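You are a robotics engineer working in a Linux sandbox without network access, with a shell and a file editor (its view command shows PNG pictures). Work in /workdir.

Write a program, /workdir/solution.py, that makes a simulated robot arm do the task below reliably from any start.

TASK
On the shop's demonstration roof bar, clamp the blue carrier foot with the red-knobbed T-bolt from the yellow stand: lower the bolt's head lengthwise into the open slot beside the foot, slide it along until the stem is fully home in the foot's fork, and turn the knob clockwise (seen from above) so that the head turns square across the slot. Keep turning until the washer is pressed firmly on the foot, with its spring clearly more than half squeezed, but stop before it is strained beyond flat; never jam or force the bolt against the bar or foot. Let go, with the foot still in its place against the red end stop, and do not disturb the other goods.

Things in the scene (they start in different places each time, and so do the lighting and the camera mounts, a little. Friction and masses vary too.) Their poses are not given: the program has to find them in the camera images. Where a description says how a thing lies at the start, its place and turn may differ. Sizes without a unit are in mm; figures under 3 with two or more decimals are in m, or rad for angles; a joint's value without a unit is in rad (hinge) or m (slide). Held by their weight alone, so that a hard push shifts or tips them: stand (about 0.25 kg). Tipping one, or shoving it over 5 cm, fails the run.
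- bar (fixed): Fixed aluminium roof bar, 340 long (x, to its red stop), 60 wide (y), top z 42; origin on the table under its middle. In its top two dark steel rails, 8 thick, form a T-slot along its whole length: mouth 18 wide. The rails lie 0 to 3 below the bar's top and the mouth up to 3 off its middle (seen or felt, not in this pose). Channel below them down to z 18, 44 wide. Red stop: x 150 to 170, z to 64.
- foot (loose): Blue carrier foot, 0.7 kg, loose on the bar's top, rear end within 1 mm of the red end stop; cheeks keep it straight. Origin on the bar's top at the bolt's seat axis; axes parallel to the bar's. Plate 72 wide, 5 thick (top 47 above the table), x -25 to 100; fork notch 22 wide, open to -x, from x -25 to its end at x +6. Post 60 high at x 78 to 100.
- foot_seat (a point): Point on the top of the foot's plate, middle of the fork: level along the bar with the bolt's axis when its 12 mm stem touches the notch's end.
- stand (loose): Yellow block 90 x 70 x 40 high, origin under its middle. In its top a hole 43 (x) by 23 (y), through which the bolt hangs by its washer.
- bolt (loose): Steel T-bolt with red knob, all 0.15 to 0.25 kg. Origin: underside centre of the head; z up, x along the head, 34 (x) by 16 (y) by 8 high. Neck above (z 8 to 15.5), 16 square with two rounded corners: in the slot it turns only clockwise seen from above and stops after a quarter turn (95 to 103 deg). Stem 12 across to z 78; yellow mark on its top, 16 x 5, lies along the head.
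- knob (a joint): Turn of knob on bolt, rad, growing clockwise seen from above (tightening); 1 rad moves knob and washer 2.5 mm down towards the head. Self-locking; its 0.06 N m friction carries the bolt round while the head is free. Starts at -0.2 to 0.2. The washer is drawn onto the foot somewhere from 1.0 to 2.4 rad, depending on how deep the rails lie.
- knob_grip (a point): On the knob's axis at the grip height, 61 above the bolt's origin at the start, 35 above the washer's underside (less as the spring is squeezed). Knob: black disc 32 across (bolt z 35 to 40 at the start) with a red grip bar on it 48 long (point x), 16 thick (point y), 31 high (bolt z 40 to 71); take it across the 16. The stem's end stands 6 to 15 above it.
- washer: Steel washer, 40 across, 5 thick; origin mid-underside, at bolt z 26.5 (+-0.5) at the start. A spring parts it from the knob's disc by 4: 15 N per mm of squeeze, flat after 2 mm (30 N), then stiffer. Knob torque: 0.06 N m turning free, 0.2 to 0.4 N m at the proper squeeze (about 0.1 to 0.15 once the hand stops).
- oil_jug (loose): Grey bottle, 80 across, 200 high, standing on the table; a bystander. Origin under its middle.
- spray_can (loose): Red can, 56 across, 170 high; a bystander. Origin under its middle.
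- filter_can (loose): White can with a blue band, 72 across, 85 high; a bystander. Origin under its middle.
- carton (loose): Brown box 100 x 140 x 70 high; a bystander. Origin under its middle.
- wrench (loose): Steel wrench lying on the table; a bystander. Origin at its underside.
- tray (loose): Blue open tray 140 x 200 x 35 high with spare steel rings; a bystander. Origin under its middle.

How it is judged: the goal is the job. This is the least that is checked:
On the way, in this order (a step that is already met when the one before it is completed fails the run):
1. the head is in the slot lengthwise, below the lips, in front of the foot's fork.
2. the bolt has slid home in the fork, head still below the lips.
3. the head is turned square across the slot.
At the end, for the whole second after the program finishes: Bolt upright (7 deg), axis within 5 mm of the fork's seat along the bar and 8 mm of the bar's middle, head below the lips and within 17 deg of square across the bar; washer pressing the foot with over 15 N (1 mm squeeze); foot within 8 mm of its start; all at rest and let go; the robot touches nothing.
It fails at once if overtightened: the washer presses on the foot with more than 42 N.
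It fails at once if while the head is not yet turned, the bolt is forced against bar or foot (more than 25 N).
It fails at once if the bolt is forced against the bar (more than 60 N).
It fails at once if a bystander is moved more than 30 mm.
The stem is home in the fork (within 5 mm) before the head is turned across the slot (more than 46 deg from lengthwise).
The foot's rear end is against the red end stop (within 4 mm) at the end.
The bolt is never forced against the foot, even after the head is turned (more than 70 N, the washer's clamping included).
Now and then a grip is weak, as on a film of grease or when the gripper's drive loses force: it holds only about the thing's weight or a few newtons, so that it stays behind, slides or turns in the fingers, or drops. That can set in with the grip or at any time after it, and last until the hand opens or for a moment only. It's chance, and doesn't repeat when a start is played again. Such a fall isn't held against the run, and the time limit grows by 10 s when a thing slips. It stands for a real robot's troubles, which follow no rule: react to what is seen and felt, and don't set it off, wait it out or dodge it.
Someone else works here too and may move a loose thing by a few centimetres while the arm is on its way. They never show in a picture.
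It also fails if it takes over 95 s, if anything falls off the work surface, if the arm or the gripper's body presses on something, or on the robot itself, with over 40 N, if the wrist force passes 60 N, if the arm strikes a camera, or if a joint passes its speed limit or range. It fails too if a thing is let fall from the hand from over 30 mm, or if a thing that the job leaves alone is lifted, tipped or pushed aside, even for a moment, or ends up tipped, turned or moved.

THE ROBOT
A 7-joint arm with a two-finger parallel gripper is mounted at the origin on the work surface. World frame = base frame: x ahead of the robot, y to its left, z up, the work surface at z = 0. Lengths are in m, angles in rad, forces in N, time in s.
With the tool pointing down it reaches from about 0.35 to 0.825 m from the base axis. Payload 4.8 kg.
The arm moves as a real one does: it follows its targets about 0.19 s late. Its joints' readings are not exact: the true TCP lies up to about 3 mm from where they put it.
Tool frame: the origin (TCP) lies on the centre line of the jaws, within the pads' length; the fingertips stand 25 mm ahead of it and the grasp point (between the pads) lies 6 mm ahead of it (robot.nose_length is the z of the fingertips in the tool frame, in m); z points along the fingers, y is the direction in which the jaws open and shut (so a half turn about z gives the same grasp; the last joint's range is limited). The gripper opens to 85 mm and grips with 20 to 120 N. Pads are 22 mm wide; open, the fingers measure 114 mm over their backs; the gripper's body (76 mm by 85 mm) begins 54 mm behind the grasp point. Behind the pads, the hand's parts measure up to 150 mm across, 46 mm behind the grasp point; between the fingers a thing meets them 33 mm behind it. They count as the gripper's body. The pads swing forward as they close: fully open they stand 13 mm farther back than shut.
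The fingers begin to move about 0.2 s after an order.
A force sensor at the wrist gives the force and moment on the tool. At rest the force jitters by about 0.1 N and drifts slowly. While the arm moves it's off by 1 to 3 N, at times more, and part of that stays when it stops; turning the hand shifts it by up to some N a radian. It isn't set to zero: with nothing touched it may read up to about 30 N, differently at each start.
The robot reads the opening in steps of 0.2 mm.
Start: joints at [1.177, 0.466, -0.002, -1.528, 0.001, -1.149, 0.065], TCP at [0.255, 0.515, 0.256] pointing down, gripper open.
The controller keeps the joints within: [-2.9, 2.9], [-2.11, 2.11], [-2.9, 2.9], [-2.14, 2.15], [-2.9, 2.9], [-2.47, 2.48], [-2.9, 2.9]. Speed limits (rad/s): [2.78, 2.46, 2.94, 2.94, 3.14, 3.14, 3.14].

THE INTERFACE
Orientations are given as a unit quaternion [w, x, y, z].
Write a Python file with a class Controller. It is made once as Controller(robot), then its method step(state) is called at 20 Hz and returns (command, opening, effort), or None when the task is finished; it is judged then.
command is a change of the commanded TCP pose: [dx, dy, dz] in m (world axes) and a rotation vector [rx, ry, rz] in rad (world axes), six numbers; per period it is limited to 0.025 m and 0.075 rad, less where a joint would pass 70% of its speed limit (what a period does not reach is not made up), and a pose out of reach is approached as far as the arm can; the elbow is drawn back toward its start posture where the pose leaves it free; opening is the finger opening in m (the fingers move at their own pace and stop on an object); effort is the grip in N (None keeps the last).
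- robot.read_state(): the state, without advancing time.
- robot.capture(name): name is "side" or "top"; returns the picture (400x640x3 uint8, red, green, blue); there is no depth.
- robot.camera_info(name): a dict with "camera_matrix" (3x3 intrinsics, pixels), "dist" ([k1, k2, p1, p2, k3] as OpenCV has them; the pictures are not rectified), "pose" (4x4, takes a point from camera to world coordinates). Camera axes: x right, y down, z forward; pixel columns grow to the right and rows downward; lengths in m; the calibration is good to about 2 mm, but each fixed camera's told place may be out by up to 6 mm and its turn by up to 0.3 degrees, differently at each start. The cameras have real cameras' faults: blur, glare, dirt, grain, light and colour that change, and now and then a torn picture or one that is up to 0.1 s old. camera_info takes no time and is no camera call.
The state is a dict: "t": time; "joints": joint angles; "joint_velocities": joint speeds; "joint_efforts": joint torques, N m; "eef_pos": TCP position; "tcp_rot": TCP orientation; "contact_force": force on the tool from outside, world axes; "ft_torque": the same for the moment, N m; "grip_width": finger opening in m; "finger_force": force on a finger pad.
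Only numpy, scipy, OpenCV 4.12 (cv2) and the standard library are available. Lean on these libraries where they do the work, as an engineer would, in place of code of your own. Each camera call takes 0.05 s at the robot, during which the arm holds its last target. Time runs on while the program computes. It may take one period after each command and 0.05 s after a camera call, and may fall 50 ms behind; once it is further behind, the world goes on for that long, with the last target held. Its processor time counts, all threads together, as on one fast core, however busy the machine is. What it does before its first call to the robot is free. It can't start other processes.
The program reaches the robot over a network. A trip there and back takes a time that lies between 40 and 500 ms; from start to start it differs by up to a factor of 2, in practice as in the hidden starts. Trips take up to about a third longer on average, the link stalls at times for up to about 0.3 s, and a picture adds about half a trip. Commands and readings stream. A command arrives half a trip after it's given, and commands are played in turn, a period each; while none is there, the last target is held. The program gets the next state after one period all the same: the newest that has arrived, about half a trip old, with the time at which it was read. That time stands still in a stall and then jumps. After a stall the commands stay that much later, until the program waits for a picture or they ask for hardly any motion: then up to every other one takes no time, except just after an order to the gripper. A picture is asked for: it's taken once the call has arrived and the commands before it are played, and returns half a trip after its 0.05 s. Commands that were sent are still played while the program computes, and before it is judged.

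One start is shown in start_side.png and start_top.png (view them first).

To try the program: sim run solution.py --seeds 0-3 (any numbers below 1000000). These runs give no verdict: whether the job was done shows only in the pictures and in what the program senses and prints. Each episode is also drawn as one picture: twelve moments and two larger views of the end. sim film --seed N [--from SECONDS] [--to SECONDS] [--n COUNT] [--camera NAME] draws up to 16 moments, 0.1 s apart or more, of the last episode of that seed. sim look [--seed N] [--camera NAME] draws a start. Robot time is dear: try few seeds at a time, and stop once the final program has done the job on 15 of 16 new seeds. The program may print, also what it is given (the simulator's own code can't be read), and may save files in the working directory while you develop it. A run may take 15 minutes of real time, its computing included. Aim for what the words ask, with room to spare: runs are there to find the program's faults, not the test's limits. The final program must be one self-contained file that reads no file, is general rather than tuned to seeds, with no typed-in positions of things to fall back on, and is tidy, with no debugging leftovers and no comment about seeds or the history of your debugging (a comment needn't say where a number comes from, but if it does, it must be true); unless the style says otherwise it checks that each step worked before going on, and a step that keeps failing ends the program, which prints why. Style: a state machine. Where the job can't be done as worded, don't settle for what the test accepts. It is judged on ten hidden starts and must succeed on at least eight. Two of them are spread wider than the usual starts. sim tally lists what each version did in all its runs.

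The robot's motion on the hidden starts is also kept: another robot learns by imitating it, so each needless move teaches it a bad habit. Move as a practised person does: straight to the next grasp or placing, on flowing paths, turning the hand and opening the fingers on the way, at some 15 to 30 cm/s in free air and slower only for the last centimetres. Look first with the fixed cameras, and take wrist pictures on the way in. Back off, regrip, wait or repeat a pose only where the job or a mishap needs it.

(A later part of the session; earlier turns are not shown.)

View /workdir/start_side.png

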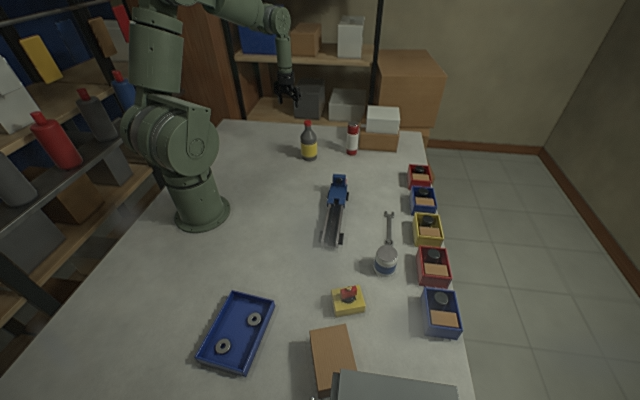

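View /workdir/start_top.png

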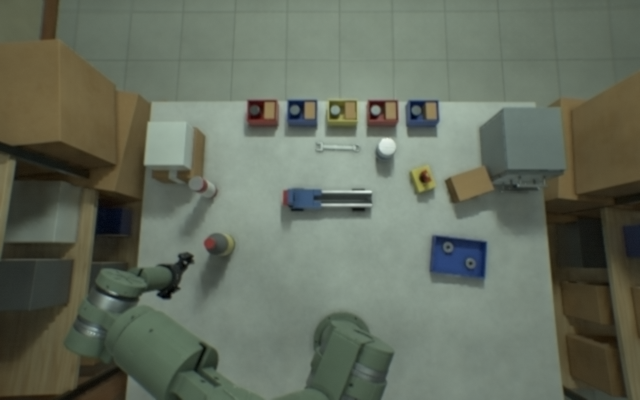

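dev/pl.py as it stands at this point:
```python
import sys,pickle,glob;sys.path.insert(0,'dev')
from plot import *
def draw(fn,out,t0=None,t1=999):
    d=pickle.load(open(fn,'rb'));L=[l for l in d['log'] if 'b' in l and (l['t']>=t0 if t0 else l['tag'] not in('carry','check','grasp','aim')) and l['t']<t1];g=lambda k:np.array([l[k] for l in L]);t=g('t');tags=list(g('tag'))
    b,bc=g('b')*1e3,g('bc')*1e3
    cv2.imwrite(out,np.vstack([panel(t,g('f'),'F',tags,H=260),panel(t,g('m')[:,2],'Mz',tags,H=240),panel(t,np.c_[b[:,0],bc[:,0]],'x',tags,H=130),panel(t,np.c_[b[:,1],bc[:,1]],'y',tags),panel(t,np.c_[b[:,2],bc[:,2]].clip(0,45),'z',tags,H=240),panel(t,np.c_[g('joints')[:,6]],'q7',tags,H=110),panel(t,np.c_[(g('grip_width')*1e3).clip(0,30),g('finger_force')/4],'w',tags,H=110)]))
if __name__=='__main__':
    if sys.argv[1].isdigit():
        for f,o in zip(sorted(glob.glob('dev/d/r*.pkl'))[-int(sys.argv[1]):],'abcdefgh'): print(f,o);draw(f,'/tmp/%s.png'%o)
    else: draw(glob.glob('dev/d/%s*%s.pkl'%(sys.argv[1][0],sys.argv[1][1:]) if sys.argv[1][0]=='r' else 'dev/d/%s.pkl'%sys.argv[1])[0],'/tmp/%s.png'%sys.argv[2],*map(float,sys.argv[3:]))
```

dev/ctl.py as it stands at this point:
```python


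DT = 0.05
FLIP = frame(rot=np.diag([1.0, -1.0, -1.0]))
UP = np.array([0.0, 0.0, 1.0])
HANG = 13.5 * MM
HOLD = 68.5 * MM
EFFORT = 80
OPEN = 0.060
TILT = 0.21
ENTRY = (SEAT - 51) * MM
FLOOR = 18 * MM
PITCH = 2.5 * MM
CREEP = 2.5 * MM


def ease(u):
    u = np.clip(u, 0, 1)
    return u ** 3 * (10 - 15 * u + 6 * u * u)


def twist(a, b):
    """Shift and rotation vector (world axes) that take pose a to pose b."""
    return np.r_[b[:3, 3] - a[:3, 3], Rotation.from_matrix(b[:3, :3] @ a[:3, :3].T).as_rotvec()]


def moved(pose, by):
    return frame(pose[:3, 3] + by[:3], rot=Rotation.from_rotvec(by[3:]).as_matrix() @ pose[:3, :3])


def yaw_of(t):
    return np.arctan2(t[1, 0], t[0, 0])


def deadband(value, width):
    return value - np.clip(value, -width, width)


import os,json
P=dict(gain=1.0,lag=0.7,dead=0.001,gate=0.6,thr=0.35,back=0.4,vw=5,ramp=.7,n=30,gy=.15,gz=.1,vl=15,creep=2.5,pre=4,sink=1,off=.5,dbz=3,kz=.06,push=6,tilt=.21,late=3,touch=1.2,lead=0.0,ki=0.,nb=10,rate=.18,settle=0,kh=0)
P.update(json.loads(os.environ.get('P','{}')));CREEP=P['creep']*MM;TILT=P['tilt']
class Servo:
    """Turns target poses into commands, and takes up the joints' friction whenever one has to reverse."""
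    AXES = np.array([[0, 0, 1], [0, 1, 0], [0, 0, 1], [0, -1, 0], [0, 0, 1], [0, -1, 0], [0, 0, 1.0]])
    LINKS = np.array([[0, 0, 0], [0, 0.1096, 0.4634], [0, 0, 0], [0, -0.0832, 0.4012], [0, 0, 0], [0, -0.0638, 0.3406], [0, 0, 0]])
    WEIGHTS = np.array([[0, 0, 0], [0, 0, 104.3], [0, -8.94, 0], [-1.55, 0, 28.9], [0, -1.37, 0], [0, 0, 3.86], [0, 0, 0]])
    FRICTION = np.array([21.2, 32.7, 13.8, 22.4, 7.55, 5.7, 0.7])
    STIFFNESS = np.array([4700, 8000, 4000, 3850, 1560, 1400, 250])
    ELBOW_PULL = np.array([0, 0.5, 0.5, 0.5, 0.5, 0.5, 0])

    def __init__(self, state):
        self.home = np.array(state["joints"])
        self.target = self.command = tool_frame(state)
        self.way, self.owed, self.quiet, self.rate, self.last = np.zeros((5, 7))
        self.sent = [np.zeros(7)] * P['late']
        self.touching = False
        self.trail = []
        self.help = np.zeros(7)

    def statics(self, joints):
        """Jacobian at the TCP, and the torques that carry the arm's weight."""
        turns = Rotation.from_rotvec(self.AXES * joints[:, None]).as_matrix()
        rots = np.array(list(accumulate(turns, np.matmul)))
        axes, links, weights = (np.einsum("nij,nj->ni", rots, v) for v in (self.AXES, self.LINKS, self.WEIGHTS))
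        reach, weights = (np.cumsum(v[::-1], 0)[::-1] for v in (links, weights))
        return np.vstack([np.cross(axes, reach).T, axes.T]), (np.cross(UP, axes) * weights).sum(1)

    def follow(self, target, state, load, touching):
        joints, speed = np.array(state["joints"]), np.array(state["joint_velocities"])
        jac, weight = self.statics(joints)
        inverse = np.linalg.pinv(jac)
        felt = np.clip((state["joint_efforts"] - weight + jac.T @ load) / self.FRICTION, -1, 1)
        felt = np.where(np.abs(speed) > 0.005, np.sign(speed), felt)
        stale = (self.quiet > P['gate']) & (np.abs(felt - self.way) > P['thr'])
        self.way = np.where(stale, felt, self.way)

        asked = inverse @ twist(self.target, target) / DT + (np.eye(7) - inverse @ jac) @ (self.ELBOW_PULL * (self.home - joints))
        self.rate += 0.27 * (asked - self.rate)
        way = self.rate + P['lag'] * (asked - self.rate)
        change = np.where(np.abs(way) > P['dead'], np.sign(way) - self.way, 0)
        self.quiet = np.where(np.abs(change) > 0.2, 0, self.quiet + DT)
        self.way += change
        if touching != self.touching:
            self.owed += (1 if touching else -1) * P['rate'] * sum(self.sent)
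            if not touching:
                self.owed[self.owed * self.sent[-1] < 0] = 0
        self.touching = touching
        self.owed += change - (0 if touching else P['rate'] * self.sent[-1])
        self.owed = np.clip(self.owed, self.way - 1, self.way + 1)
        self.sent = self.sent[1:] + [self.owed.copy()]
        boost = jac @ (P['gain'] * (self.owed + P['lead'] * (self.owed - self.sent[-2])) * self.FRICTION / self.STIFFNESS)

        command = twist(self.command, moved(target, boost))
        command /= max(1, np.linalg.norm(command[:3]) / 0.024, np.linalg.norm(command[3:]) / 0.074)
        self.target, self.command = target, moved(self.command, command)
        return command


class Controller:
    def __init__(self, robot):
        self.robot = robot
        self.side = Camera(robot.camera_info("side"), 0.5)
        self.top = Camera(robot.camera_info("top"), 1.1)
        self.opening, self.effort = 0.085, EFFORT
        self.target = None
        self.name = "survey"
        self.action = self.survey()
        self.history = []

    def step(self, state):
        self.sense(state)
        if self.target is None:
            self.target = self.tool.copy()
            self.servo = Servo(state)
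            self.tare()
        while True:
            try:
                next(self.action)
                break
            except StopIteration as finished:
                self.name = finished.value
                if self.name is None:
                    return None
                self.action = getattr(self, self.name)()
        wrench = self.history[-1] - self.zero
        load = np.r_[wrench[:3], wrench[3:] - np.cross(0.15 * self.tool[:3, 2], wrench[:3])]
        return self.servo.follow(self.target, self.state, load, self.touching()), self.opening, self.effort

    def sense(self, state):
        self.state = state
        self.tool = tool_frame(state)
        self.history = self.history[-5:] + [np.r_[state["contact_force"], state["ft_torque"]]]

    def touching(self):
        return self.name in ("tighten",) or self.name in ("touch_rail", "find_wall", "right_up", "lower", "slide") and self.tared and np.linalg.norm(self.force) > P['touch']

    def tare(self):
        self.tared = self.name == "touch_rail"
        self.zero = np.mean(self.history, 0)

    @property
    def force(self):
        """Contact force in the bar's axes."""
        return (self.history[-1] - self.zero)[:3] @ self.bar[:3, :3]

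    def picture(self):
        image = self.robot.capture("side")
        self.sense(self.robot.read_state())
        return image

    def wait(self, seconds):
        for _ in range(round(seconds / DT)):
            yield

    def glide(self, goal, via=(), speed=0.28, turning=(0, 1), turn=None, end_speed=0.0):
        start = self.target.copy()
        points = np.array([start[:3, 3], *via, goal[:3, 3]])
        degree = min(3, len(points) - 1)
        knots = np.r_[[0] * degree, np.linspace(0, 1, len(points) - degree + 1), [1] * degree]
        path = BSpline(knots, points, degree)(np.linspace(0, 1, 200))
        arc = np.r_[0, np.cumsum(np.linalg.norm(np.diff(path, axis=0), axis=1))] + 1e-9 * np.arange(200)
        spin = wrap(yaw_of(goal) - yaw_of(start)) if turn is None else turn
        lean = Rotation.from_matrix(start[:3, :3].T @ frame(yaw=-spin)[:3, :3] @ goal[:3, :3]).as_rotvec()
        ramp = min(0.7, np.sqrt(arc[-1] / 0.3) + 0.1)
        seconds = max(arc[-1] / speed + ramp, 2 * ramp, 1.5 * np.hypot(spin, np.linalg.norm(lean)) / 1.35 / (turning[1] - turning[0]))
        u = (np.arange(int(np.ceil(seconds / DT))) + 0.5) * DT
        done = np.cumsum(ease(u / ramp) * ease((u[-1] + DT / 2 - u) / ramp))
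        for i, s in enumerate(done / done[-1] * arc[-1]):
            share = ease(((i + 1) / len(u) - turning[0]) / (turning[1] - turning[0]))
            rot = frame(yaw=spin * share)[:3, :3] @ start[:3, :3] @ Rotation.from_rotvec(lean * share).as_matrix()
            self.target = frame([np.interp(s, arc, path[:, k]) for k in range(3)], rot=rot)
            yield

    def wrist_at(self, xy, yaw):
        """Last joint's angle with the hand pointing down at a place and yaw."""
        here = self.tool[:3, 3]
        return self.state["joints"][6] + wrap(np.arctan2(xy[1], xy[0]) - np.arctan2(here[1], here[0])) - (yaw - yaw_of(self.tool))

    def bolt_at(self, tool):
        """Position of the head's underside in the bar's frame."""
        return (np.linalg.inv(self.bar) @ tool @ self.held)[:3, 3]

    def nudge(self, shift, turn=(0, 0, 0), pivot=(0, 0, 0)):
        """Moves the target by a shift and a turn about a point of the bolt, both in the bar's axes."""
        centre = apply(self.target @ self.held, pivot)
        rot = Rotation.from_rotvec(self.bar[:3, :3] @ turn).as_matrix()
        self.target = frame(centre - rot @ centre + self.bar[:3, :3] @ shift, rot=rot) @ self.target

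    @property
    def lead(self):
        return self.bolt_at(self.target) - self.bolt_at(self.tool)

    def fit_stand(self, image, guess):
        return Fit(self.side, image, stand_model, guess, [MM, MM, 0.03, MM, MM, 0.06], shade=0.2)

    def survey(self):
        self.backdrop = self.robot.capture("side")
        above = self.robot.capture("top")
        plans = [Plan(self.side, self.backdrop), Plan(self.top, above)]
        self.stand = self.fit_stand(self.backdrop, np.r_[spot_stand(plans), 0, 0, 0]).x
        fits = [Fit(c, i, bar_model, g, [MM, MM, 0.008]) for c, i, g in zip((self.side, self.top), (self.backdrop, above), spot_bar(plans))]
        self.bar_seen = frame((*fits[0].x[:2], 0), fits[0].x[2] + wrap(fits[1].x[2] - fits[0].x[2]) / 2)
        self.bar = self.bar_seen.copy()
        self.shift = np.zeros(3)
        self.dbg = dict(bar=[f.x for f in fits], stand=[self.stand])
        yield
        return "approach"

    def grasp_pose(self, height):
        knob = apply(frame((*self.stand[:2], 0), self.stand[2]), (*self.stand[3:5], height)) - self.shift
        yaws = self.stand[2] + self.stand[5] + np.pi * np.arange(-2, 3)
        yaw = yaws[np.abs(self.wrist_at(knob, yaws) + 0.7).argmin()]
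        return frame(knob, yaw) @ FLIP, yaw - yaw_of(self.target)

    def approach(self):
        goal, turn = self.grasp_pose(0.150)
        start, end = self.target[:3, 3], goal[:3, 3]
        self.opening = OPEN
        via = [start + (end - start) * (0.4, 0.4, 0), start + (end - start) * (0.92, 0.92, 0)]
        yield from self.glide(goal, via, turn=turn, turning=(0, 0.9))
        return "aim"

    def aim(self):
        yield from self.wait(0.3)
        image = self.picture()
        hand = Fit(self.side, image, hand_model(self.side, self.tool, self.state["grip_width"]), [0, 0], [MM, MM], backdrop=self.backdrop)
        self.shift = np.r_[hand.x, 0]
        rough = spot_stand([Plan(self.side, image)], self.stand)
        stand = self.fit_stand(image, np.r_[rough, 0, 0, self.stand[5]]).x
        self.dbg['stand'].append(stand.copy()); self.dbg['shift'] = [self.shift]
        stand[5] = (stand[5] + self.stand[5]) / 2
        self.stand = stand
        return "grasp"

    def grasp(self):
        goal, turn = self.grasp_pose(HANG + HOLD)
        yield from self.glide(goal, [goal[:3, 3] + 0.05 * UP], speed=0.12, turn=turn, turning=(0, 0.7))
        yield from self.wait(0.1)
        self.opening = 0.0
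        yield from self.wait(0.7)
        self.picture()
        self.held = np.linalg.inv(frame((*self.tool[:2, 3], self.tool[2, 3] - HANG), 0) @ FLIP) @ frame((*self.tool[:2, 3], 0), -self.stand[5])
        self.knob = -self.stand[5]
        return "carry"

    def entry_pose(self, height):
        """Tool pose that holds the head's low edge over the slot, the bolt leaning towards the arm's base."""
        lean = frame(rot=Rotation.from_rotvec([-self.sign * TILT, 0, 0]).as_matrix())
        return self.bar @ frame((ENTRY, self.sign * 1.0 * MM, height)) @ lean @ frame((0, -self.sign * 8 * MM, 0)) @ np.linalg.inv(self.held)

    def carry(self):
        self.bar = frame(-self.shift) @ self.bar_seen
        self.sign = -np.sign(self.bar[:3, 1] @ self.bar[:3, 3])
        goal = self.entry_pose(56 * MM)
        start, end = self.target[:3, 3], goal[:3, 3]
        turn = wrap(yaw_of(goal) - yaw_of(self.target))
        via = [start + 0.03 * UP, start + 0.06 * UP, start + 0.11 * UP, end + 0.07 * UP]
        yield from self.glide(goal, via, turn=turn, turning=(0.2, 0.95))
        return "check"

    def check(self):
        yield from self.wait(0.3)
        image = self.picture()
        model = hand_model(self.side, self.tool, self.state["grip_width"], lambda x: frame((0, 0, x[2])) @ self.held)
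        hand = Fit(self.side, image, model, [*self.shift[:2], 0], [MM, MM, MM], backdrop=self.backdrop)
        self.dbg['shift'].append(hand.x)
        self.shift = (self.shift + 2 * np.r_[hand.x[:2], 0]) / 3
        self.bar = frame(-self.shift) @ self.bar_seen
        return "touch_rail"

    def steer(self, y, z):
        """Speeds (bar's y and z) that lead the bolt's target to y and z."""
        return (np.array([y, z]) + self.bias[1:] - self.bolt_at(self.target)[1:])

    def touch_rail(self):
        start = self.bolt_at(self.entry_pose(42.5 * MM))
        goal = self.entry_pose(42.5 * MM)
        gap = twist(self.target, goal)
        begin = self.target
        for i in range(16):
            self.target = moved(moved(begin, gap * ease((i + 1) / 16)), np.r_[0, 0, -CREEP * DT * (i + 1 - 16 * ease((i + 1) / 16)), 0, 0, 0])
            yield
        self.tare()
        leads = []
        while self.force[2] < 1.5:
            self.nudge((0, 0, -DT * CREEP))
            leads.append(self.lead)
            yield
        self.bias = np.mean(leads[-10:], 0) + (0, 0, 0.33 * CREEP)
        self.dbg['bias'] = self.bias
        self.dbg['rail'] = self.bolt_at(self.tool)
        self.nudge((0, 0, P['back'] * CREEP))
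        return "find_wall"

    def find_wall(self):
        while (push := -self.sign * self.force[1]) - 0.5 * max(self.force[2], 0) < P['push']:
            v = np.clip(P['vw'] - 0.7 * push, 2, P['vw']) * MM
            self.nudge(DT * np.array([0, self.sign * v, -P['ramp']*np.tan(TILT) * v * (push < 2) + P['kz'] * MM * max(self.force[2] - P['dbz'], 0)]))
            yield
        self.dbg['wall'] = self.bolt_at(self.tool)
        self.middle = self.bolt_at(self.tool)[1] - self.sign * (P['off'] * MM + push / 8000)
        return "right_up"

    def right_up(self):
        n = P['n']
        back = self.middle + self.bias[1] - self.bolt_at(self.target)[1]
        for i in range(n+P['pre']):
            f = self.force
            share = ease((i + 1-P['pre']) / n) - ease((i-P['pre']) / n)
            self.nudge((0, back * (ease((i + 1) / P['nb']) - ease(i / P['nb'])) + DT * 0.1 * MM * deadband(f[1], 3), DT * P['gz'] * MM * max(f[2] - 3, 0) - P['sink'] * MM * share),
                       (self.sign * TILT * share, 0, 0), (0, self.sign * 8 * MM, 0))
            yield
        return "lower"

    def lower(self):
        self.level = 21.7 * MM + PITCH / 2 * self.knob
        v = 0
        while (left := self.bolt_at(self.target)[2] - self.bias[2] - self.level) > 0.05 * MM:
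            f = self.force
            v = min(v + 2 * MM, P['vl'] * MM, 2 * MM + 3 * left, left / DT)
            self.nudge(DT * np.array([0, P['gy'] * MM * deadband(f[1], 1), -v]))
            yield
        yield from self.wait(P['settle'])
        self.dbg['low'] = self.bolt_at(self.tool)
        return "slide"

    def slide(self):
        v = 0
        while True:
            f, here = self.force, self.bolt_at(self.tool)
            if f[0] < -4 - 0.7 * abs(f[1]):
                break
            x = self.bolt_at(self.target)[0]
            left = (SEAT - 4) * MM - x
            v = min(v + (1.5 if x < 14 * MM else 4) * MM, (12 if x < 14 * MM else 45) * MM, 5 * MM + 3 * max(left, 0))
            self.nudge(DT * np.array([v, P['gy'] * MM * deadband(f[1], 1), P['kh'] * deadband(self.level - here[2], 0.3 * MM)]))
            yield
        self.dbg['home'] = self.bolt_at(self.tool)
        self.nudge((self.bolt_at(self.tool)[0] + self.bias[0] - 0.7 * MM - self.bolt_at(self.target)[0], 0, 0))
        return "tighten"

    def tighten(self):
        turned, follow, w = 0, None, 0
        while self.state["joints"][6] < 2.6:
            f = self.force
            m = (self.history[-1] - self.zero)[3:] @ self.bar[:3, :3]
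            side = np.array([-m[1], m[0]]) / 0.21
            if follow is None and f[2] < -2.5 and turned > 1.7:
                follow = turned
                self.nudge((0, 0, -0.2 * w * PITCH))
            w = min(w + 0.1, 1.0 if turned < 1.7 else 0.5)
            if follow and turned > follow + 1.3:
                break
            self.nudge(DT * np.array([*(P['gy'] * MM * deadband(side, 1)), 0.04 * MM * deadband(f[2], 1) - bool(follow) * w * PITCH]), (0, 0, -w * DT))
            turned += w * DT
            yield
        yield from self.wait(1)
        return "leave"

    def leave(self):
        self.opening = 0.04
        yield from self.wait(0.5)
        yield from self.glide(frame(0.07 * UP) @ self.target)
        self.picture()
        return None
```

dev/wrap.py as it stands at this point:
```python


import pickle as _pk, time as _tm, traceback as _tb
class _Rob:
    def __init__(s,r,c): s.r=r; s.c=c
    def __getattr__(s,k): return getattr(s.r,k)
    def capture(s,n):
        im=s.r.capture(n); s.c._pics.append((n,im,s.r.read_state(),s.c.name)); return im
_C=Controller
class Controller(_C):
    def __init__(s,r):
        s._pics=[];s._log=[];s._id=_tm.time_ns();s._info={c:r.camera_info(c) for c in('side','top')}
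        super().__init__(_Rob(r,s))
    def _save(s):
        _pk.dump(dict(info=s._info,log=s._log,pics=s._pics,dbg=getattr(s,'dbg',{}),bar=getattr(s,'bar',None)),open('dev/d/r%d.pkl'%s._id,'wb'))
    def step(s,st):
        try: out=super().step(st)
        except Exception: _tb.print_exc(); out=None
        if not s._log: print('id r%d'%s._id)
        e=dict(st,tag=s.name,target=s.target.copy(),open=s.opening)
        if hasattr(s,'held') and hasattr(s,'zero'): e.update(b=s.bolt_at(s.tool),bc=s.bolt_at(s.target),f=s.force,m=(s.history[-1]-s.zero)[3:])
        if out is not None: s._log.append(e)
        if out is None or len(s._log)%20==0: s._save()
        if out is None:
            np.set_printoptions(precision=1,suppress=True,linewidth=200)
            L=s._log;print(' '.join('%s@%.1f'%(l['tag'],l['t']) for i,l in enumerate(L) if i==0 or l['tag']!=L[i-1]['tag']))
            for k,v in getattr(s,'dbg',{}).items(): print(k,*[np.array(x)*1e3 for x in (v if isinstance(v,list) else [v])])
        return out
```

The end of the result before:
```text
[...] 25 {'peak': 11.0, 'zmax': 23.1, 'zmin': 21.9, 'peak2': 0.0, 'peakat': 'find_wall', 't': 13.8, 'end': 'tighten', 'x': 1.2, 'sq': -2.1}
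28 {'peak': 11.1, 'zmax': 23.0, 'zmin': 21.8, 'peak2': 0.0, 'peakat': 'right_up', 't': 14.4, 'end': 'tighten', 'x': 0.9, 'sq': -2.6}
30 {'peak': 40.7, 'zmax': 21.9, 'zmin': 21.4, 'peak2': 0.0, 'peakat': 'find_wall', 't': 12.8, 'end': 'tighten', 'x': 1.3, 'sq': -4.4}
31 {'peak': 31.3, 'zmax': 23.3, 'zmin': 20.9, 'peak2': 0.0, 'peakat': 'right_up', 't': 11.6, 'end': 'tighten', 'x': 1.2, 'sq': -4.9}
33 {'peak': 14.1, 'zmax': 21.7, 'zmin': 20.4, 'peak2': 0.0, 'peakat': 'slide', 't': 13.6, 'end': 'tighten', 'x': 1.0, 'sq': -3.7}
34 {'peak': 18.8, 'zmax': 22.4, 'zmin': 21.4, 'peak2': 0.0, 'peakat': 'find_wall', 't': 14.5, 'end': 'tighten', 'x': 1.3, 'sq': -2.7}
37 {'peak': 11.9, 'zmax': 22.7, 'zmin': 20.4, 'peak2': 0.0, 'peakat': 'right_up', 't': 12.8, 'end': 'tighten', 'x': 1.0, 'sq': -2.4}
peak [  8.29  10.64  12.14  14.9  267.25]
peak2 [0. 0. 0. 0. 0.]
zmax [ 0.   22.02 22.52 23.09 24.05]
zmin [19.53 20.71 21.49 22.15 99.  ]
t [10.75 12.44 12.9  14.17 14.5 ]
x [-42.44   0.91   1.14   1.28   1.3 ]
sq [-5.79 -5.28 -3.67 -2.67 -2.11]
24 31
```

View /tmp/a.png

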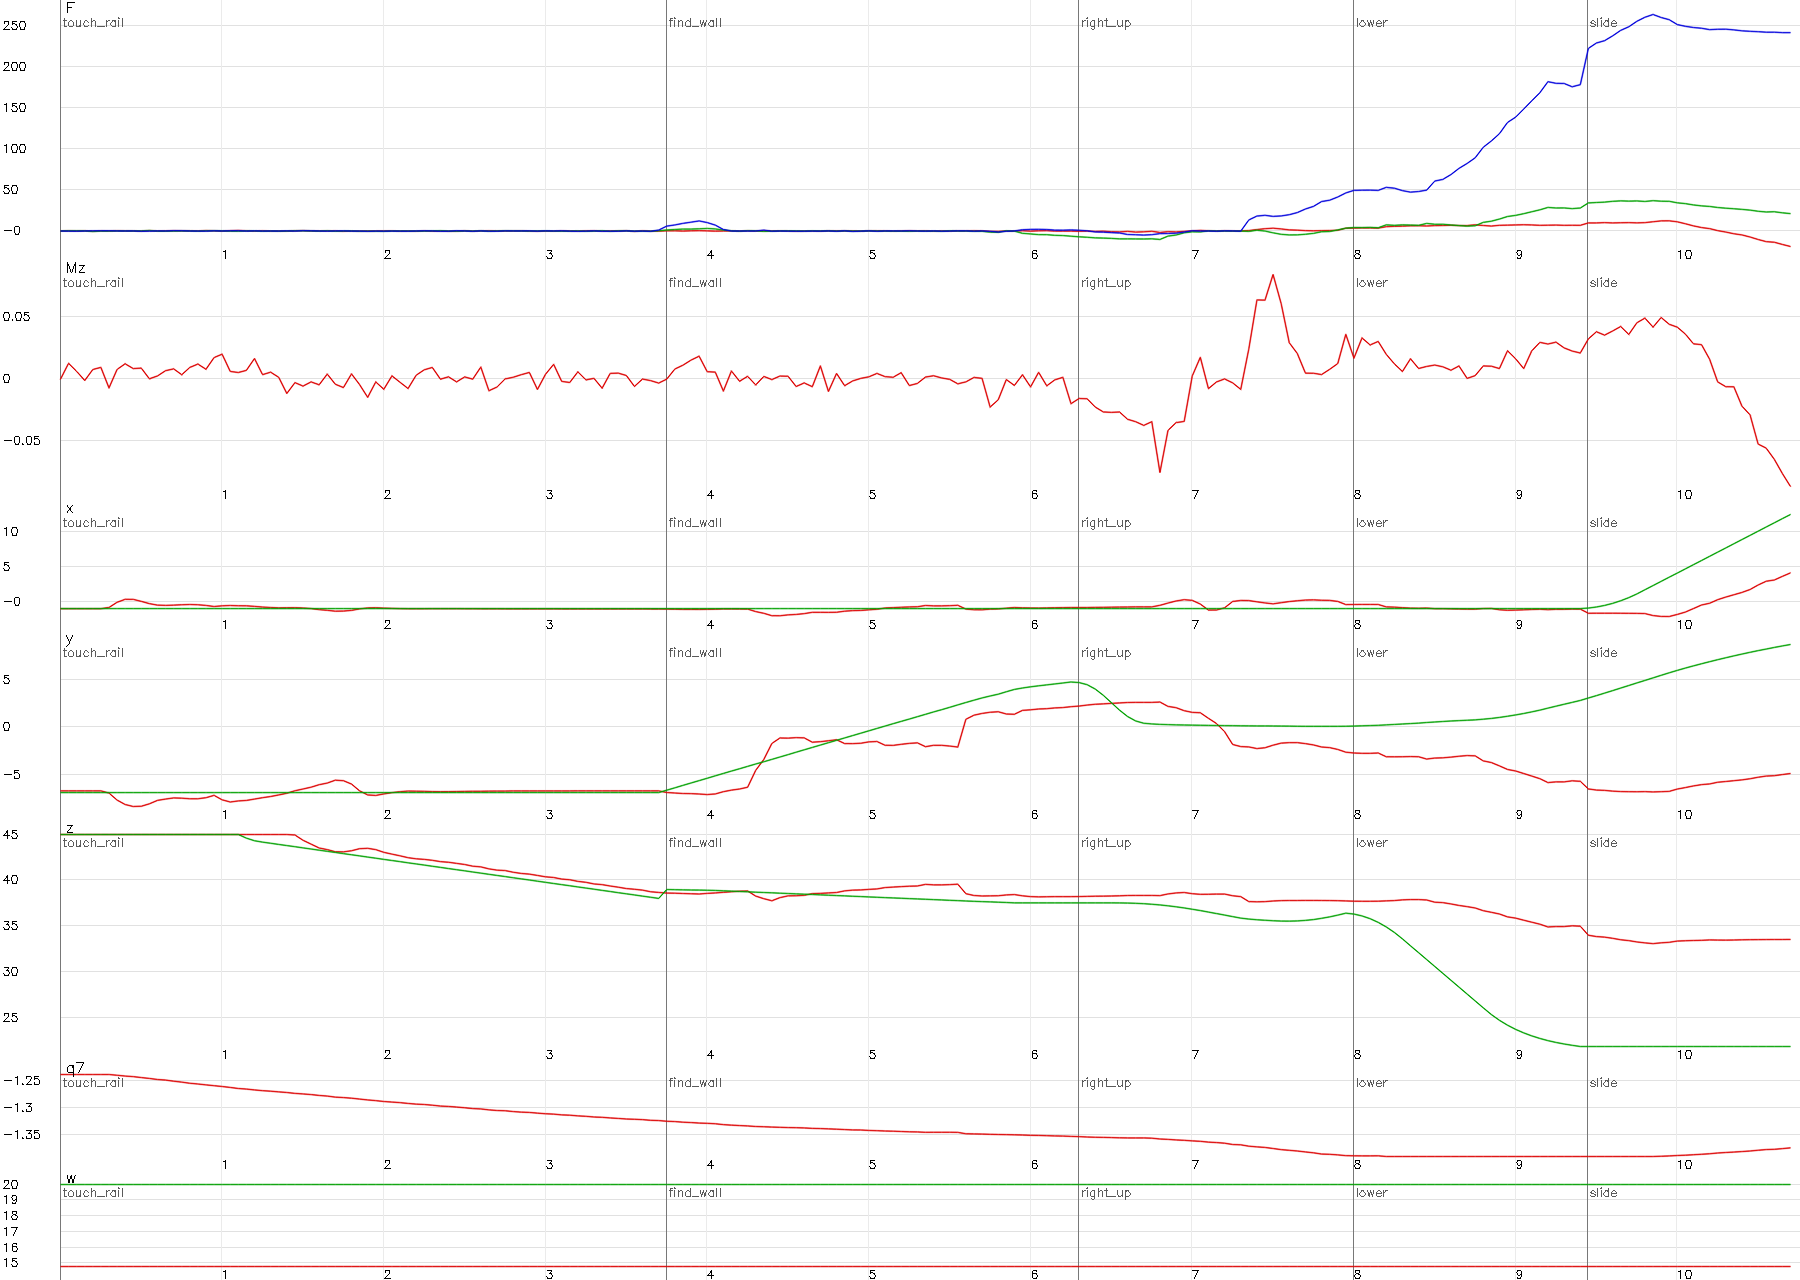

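```bash
cd /workdir; sed -i "s/P=dict(gain=1.0,lag=0.7/P=dict(gain=0.8,lag=0.9/" dev/ctl.py;  sed -i "s/e=dict(st,tag=s.name,/e=dict(st,command=s.servo.command.copy(),tag=s.name,/" dev/wrap.py; cat dev/vis.py dev/ctl.py dev/wrap.py > dev/run.py; sim run dev/run.py --seeds 4,0,5; python3 dev/pl.py 3
```

View /tmp/a.png

View /tmp/b.png

View /tmp/c.png

```text
seed 4: stopped at 16.82 s: the force at the wrist passed 60 N (16.82 s, 0.78 s of it while the program computed)
  peaks (forces smoothed over 0.04 s; joint_speed as a share of its limit): {'wrist_N': 60.09, 'joint_speed': 0.27}
  printed:
    id r1799222331676199090
seed 0: ran (34.34 s, 0.76 s of it while the program computed)
  peaks (forces smoothed over 0.04 s; joint_speed as a share of its limit): {'wrist_N': 35.93, 'joint_speed': 0.29}
  printed:
    id r1799222331814301568
    survey@0.0 approach@0.8 aim@4.5 grasp@4.8 carry@7.2 check@10.1 touch_rail@10.4 find_wall@12.6 right_up@15.7 lower@17.4 slide@19.0 tighten@24.3 leave@30.9
    bar [ 585.7   19.7 1285.7] [ 590.8   25.6 1274.2]
    stand [ 526.8 -251.8 -537.     2.2   -0.3  162.2] [ 526.8 -251.9 -534.6    2.5    0.2  181. ]
    shift [-4.  -0.8  0. ] [-3.3 -4.9  0.6]
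    bias [-0.5  0.1 -0.8]
    rail [-0.5 -6.9 42.9]
    wall [-0.4  6.3 41.4]
    low [-1.2  4.6 22.6]
    home [56.5  4.6 21.4]
seed 5: ran (32.99 s, 0.75 s of it while the program computed)
  peaks (forces smoothed over 0.04 s; joint_speed as a share of its limit): {'wrist_N': 39.84, 'joint_speed': 0.3}
  printed:
    id r1799222331914216656
    survey@0.0 approach@0.9 aim@4.4 grasp@4.7 carry@7.1 check@9.2 touch_rail@9.4 find_wall@12.8 right_up@15.1 lower@16.8 slide@18.3 tighten@22.5 leave@29.6
    bar [ 688.9   22.4 1692.6] [ 688.4   24.3 1687.7]
    stand [ 577.7 -159.3  829.4   -1.7    0.3    8.6] [ 577.6 -159.3  827.6   -2.3    0.2   -0.6]
    shift [-4.6  1.7  0. ] [-2.6  1.  -4. ]
    bias [-0.4  0.3 -0.7]
    rail [-0.6 -7.1 40.2]
    wall [-0.6  1.7 39.5]
    low [-0.6  0.1 22.5]
    home [52.8 -0.1 21.9]
seed 0 drawn, picture: /workdir/pics/film_26_0.png
seed 4 drawn, picture: /workdir/pics/film_26_4.png
seed 5 drawn, picture: /workdir/pics/film_26_5.png
3 run
dev/d/r1799222331676199090.pkl a
dev/d/r1799222331814301568.pkl b
dev/d/r1799222331914216656.pkl c
```

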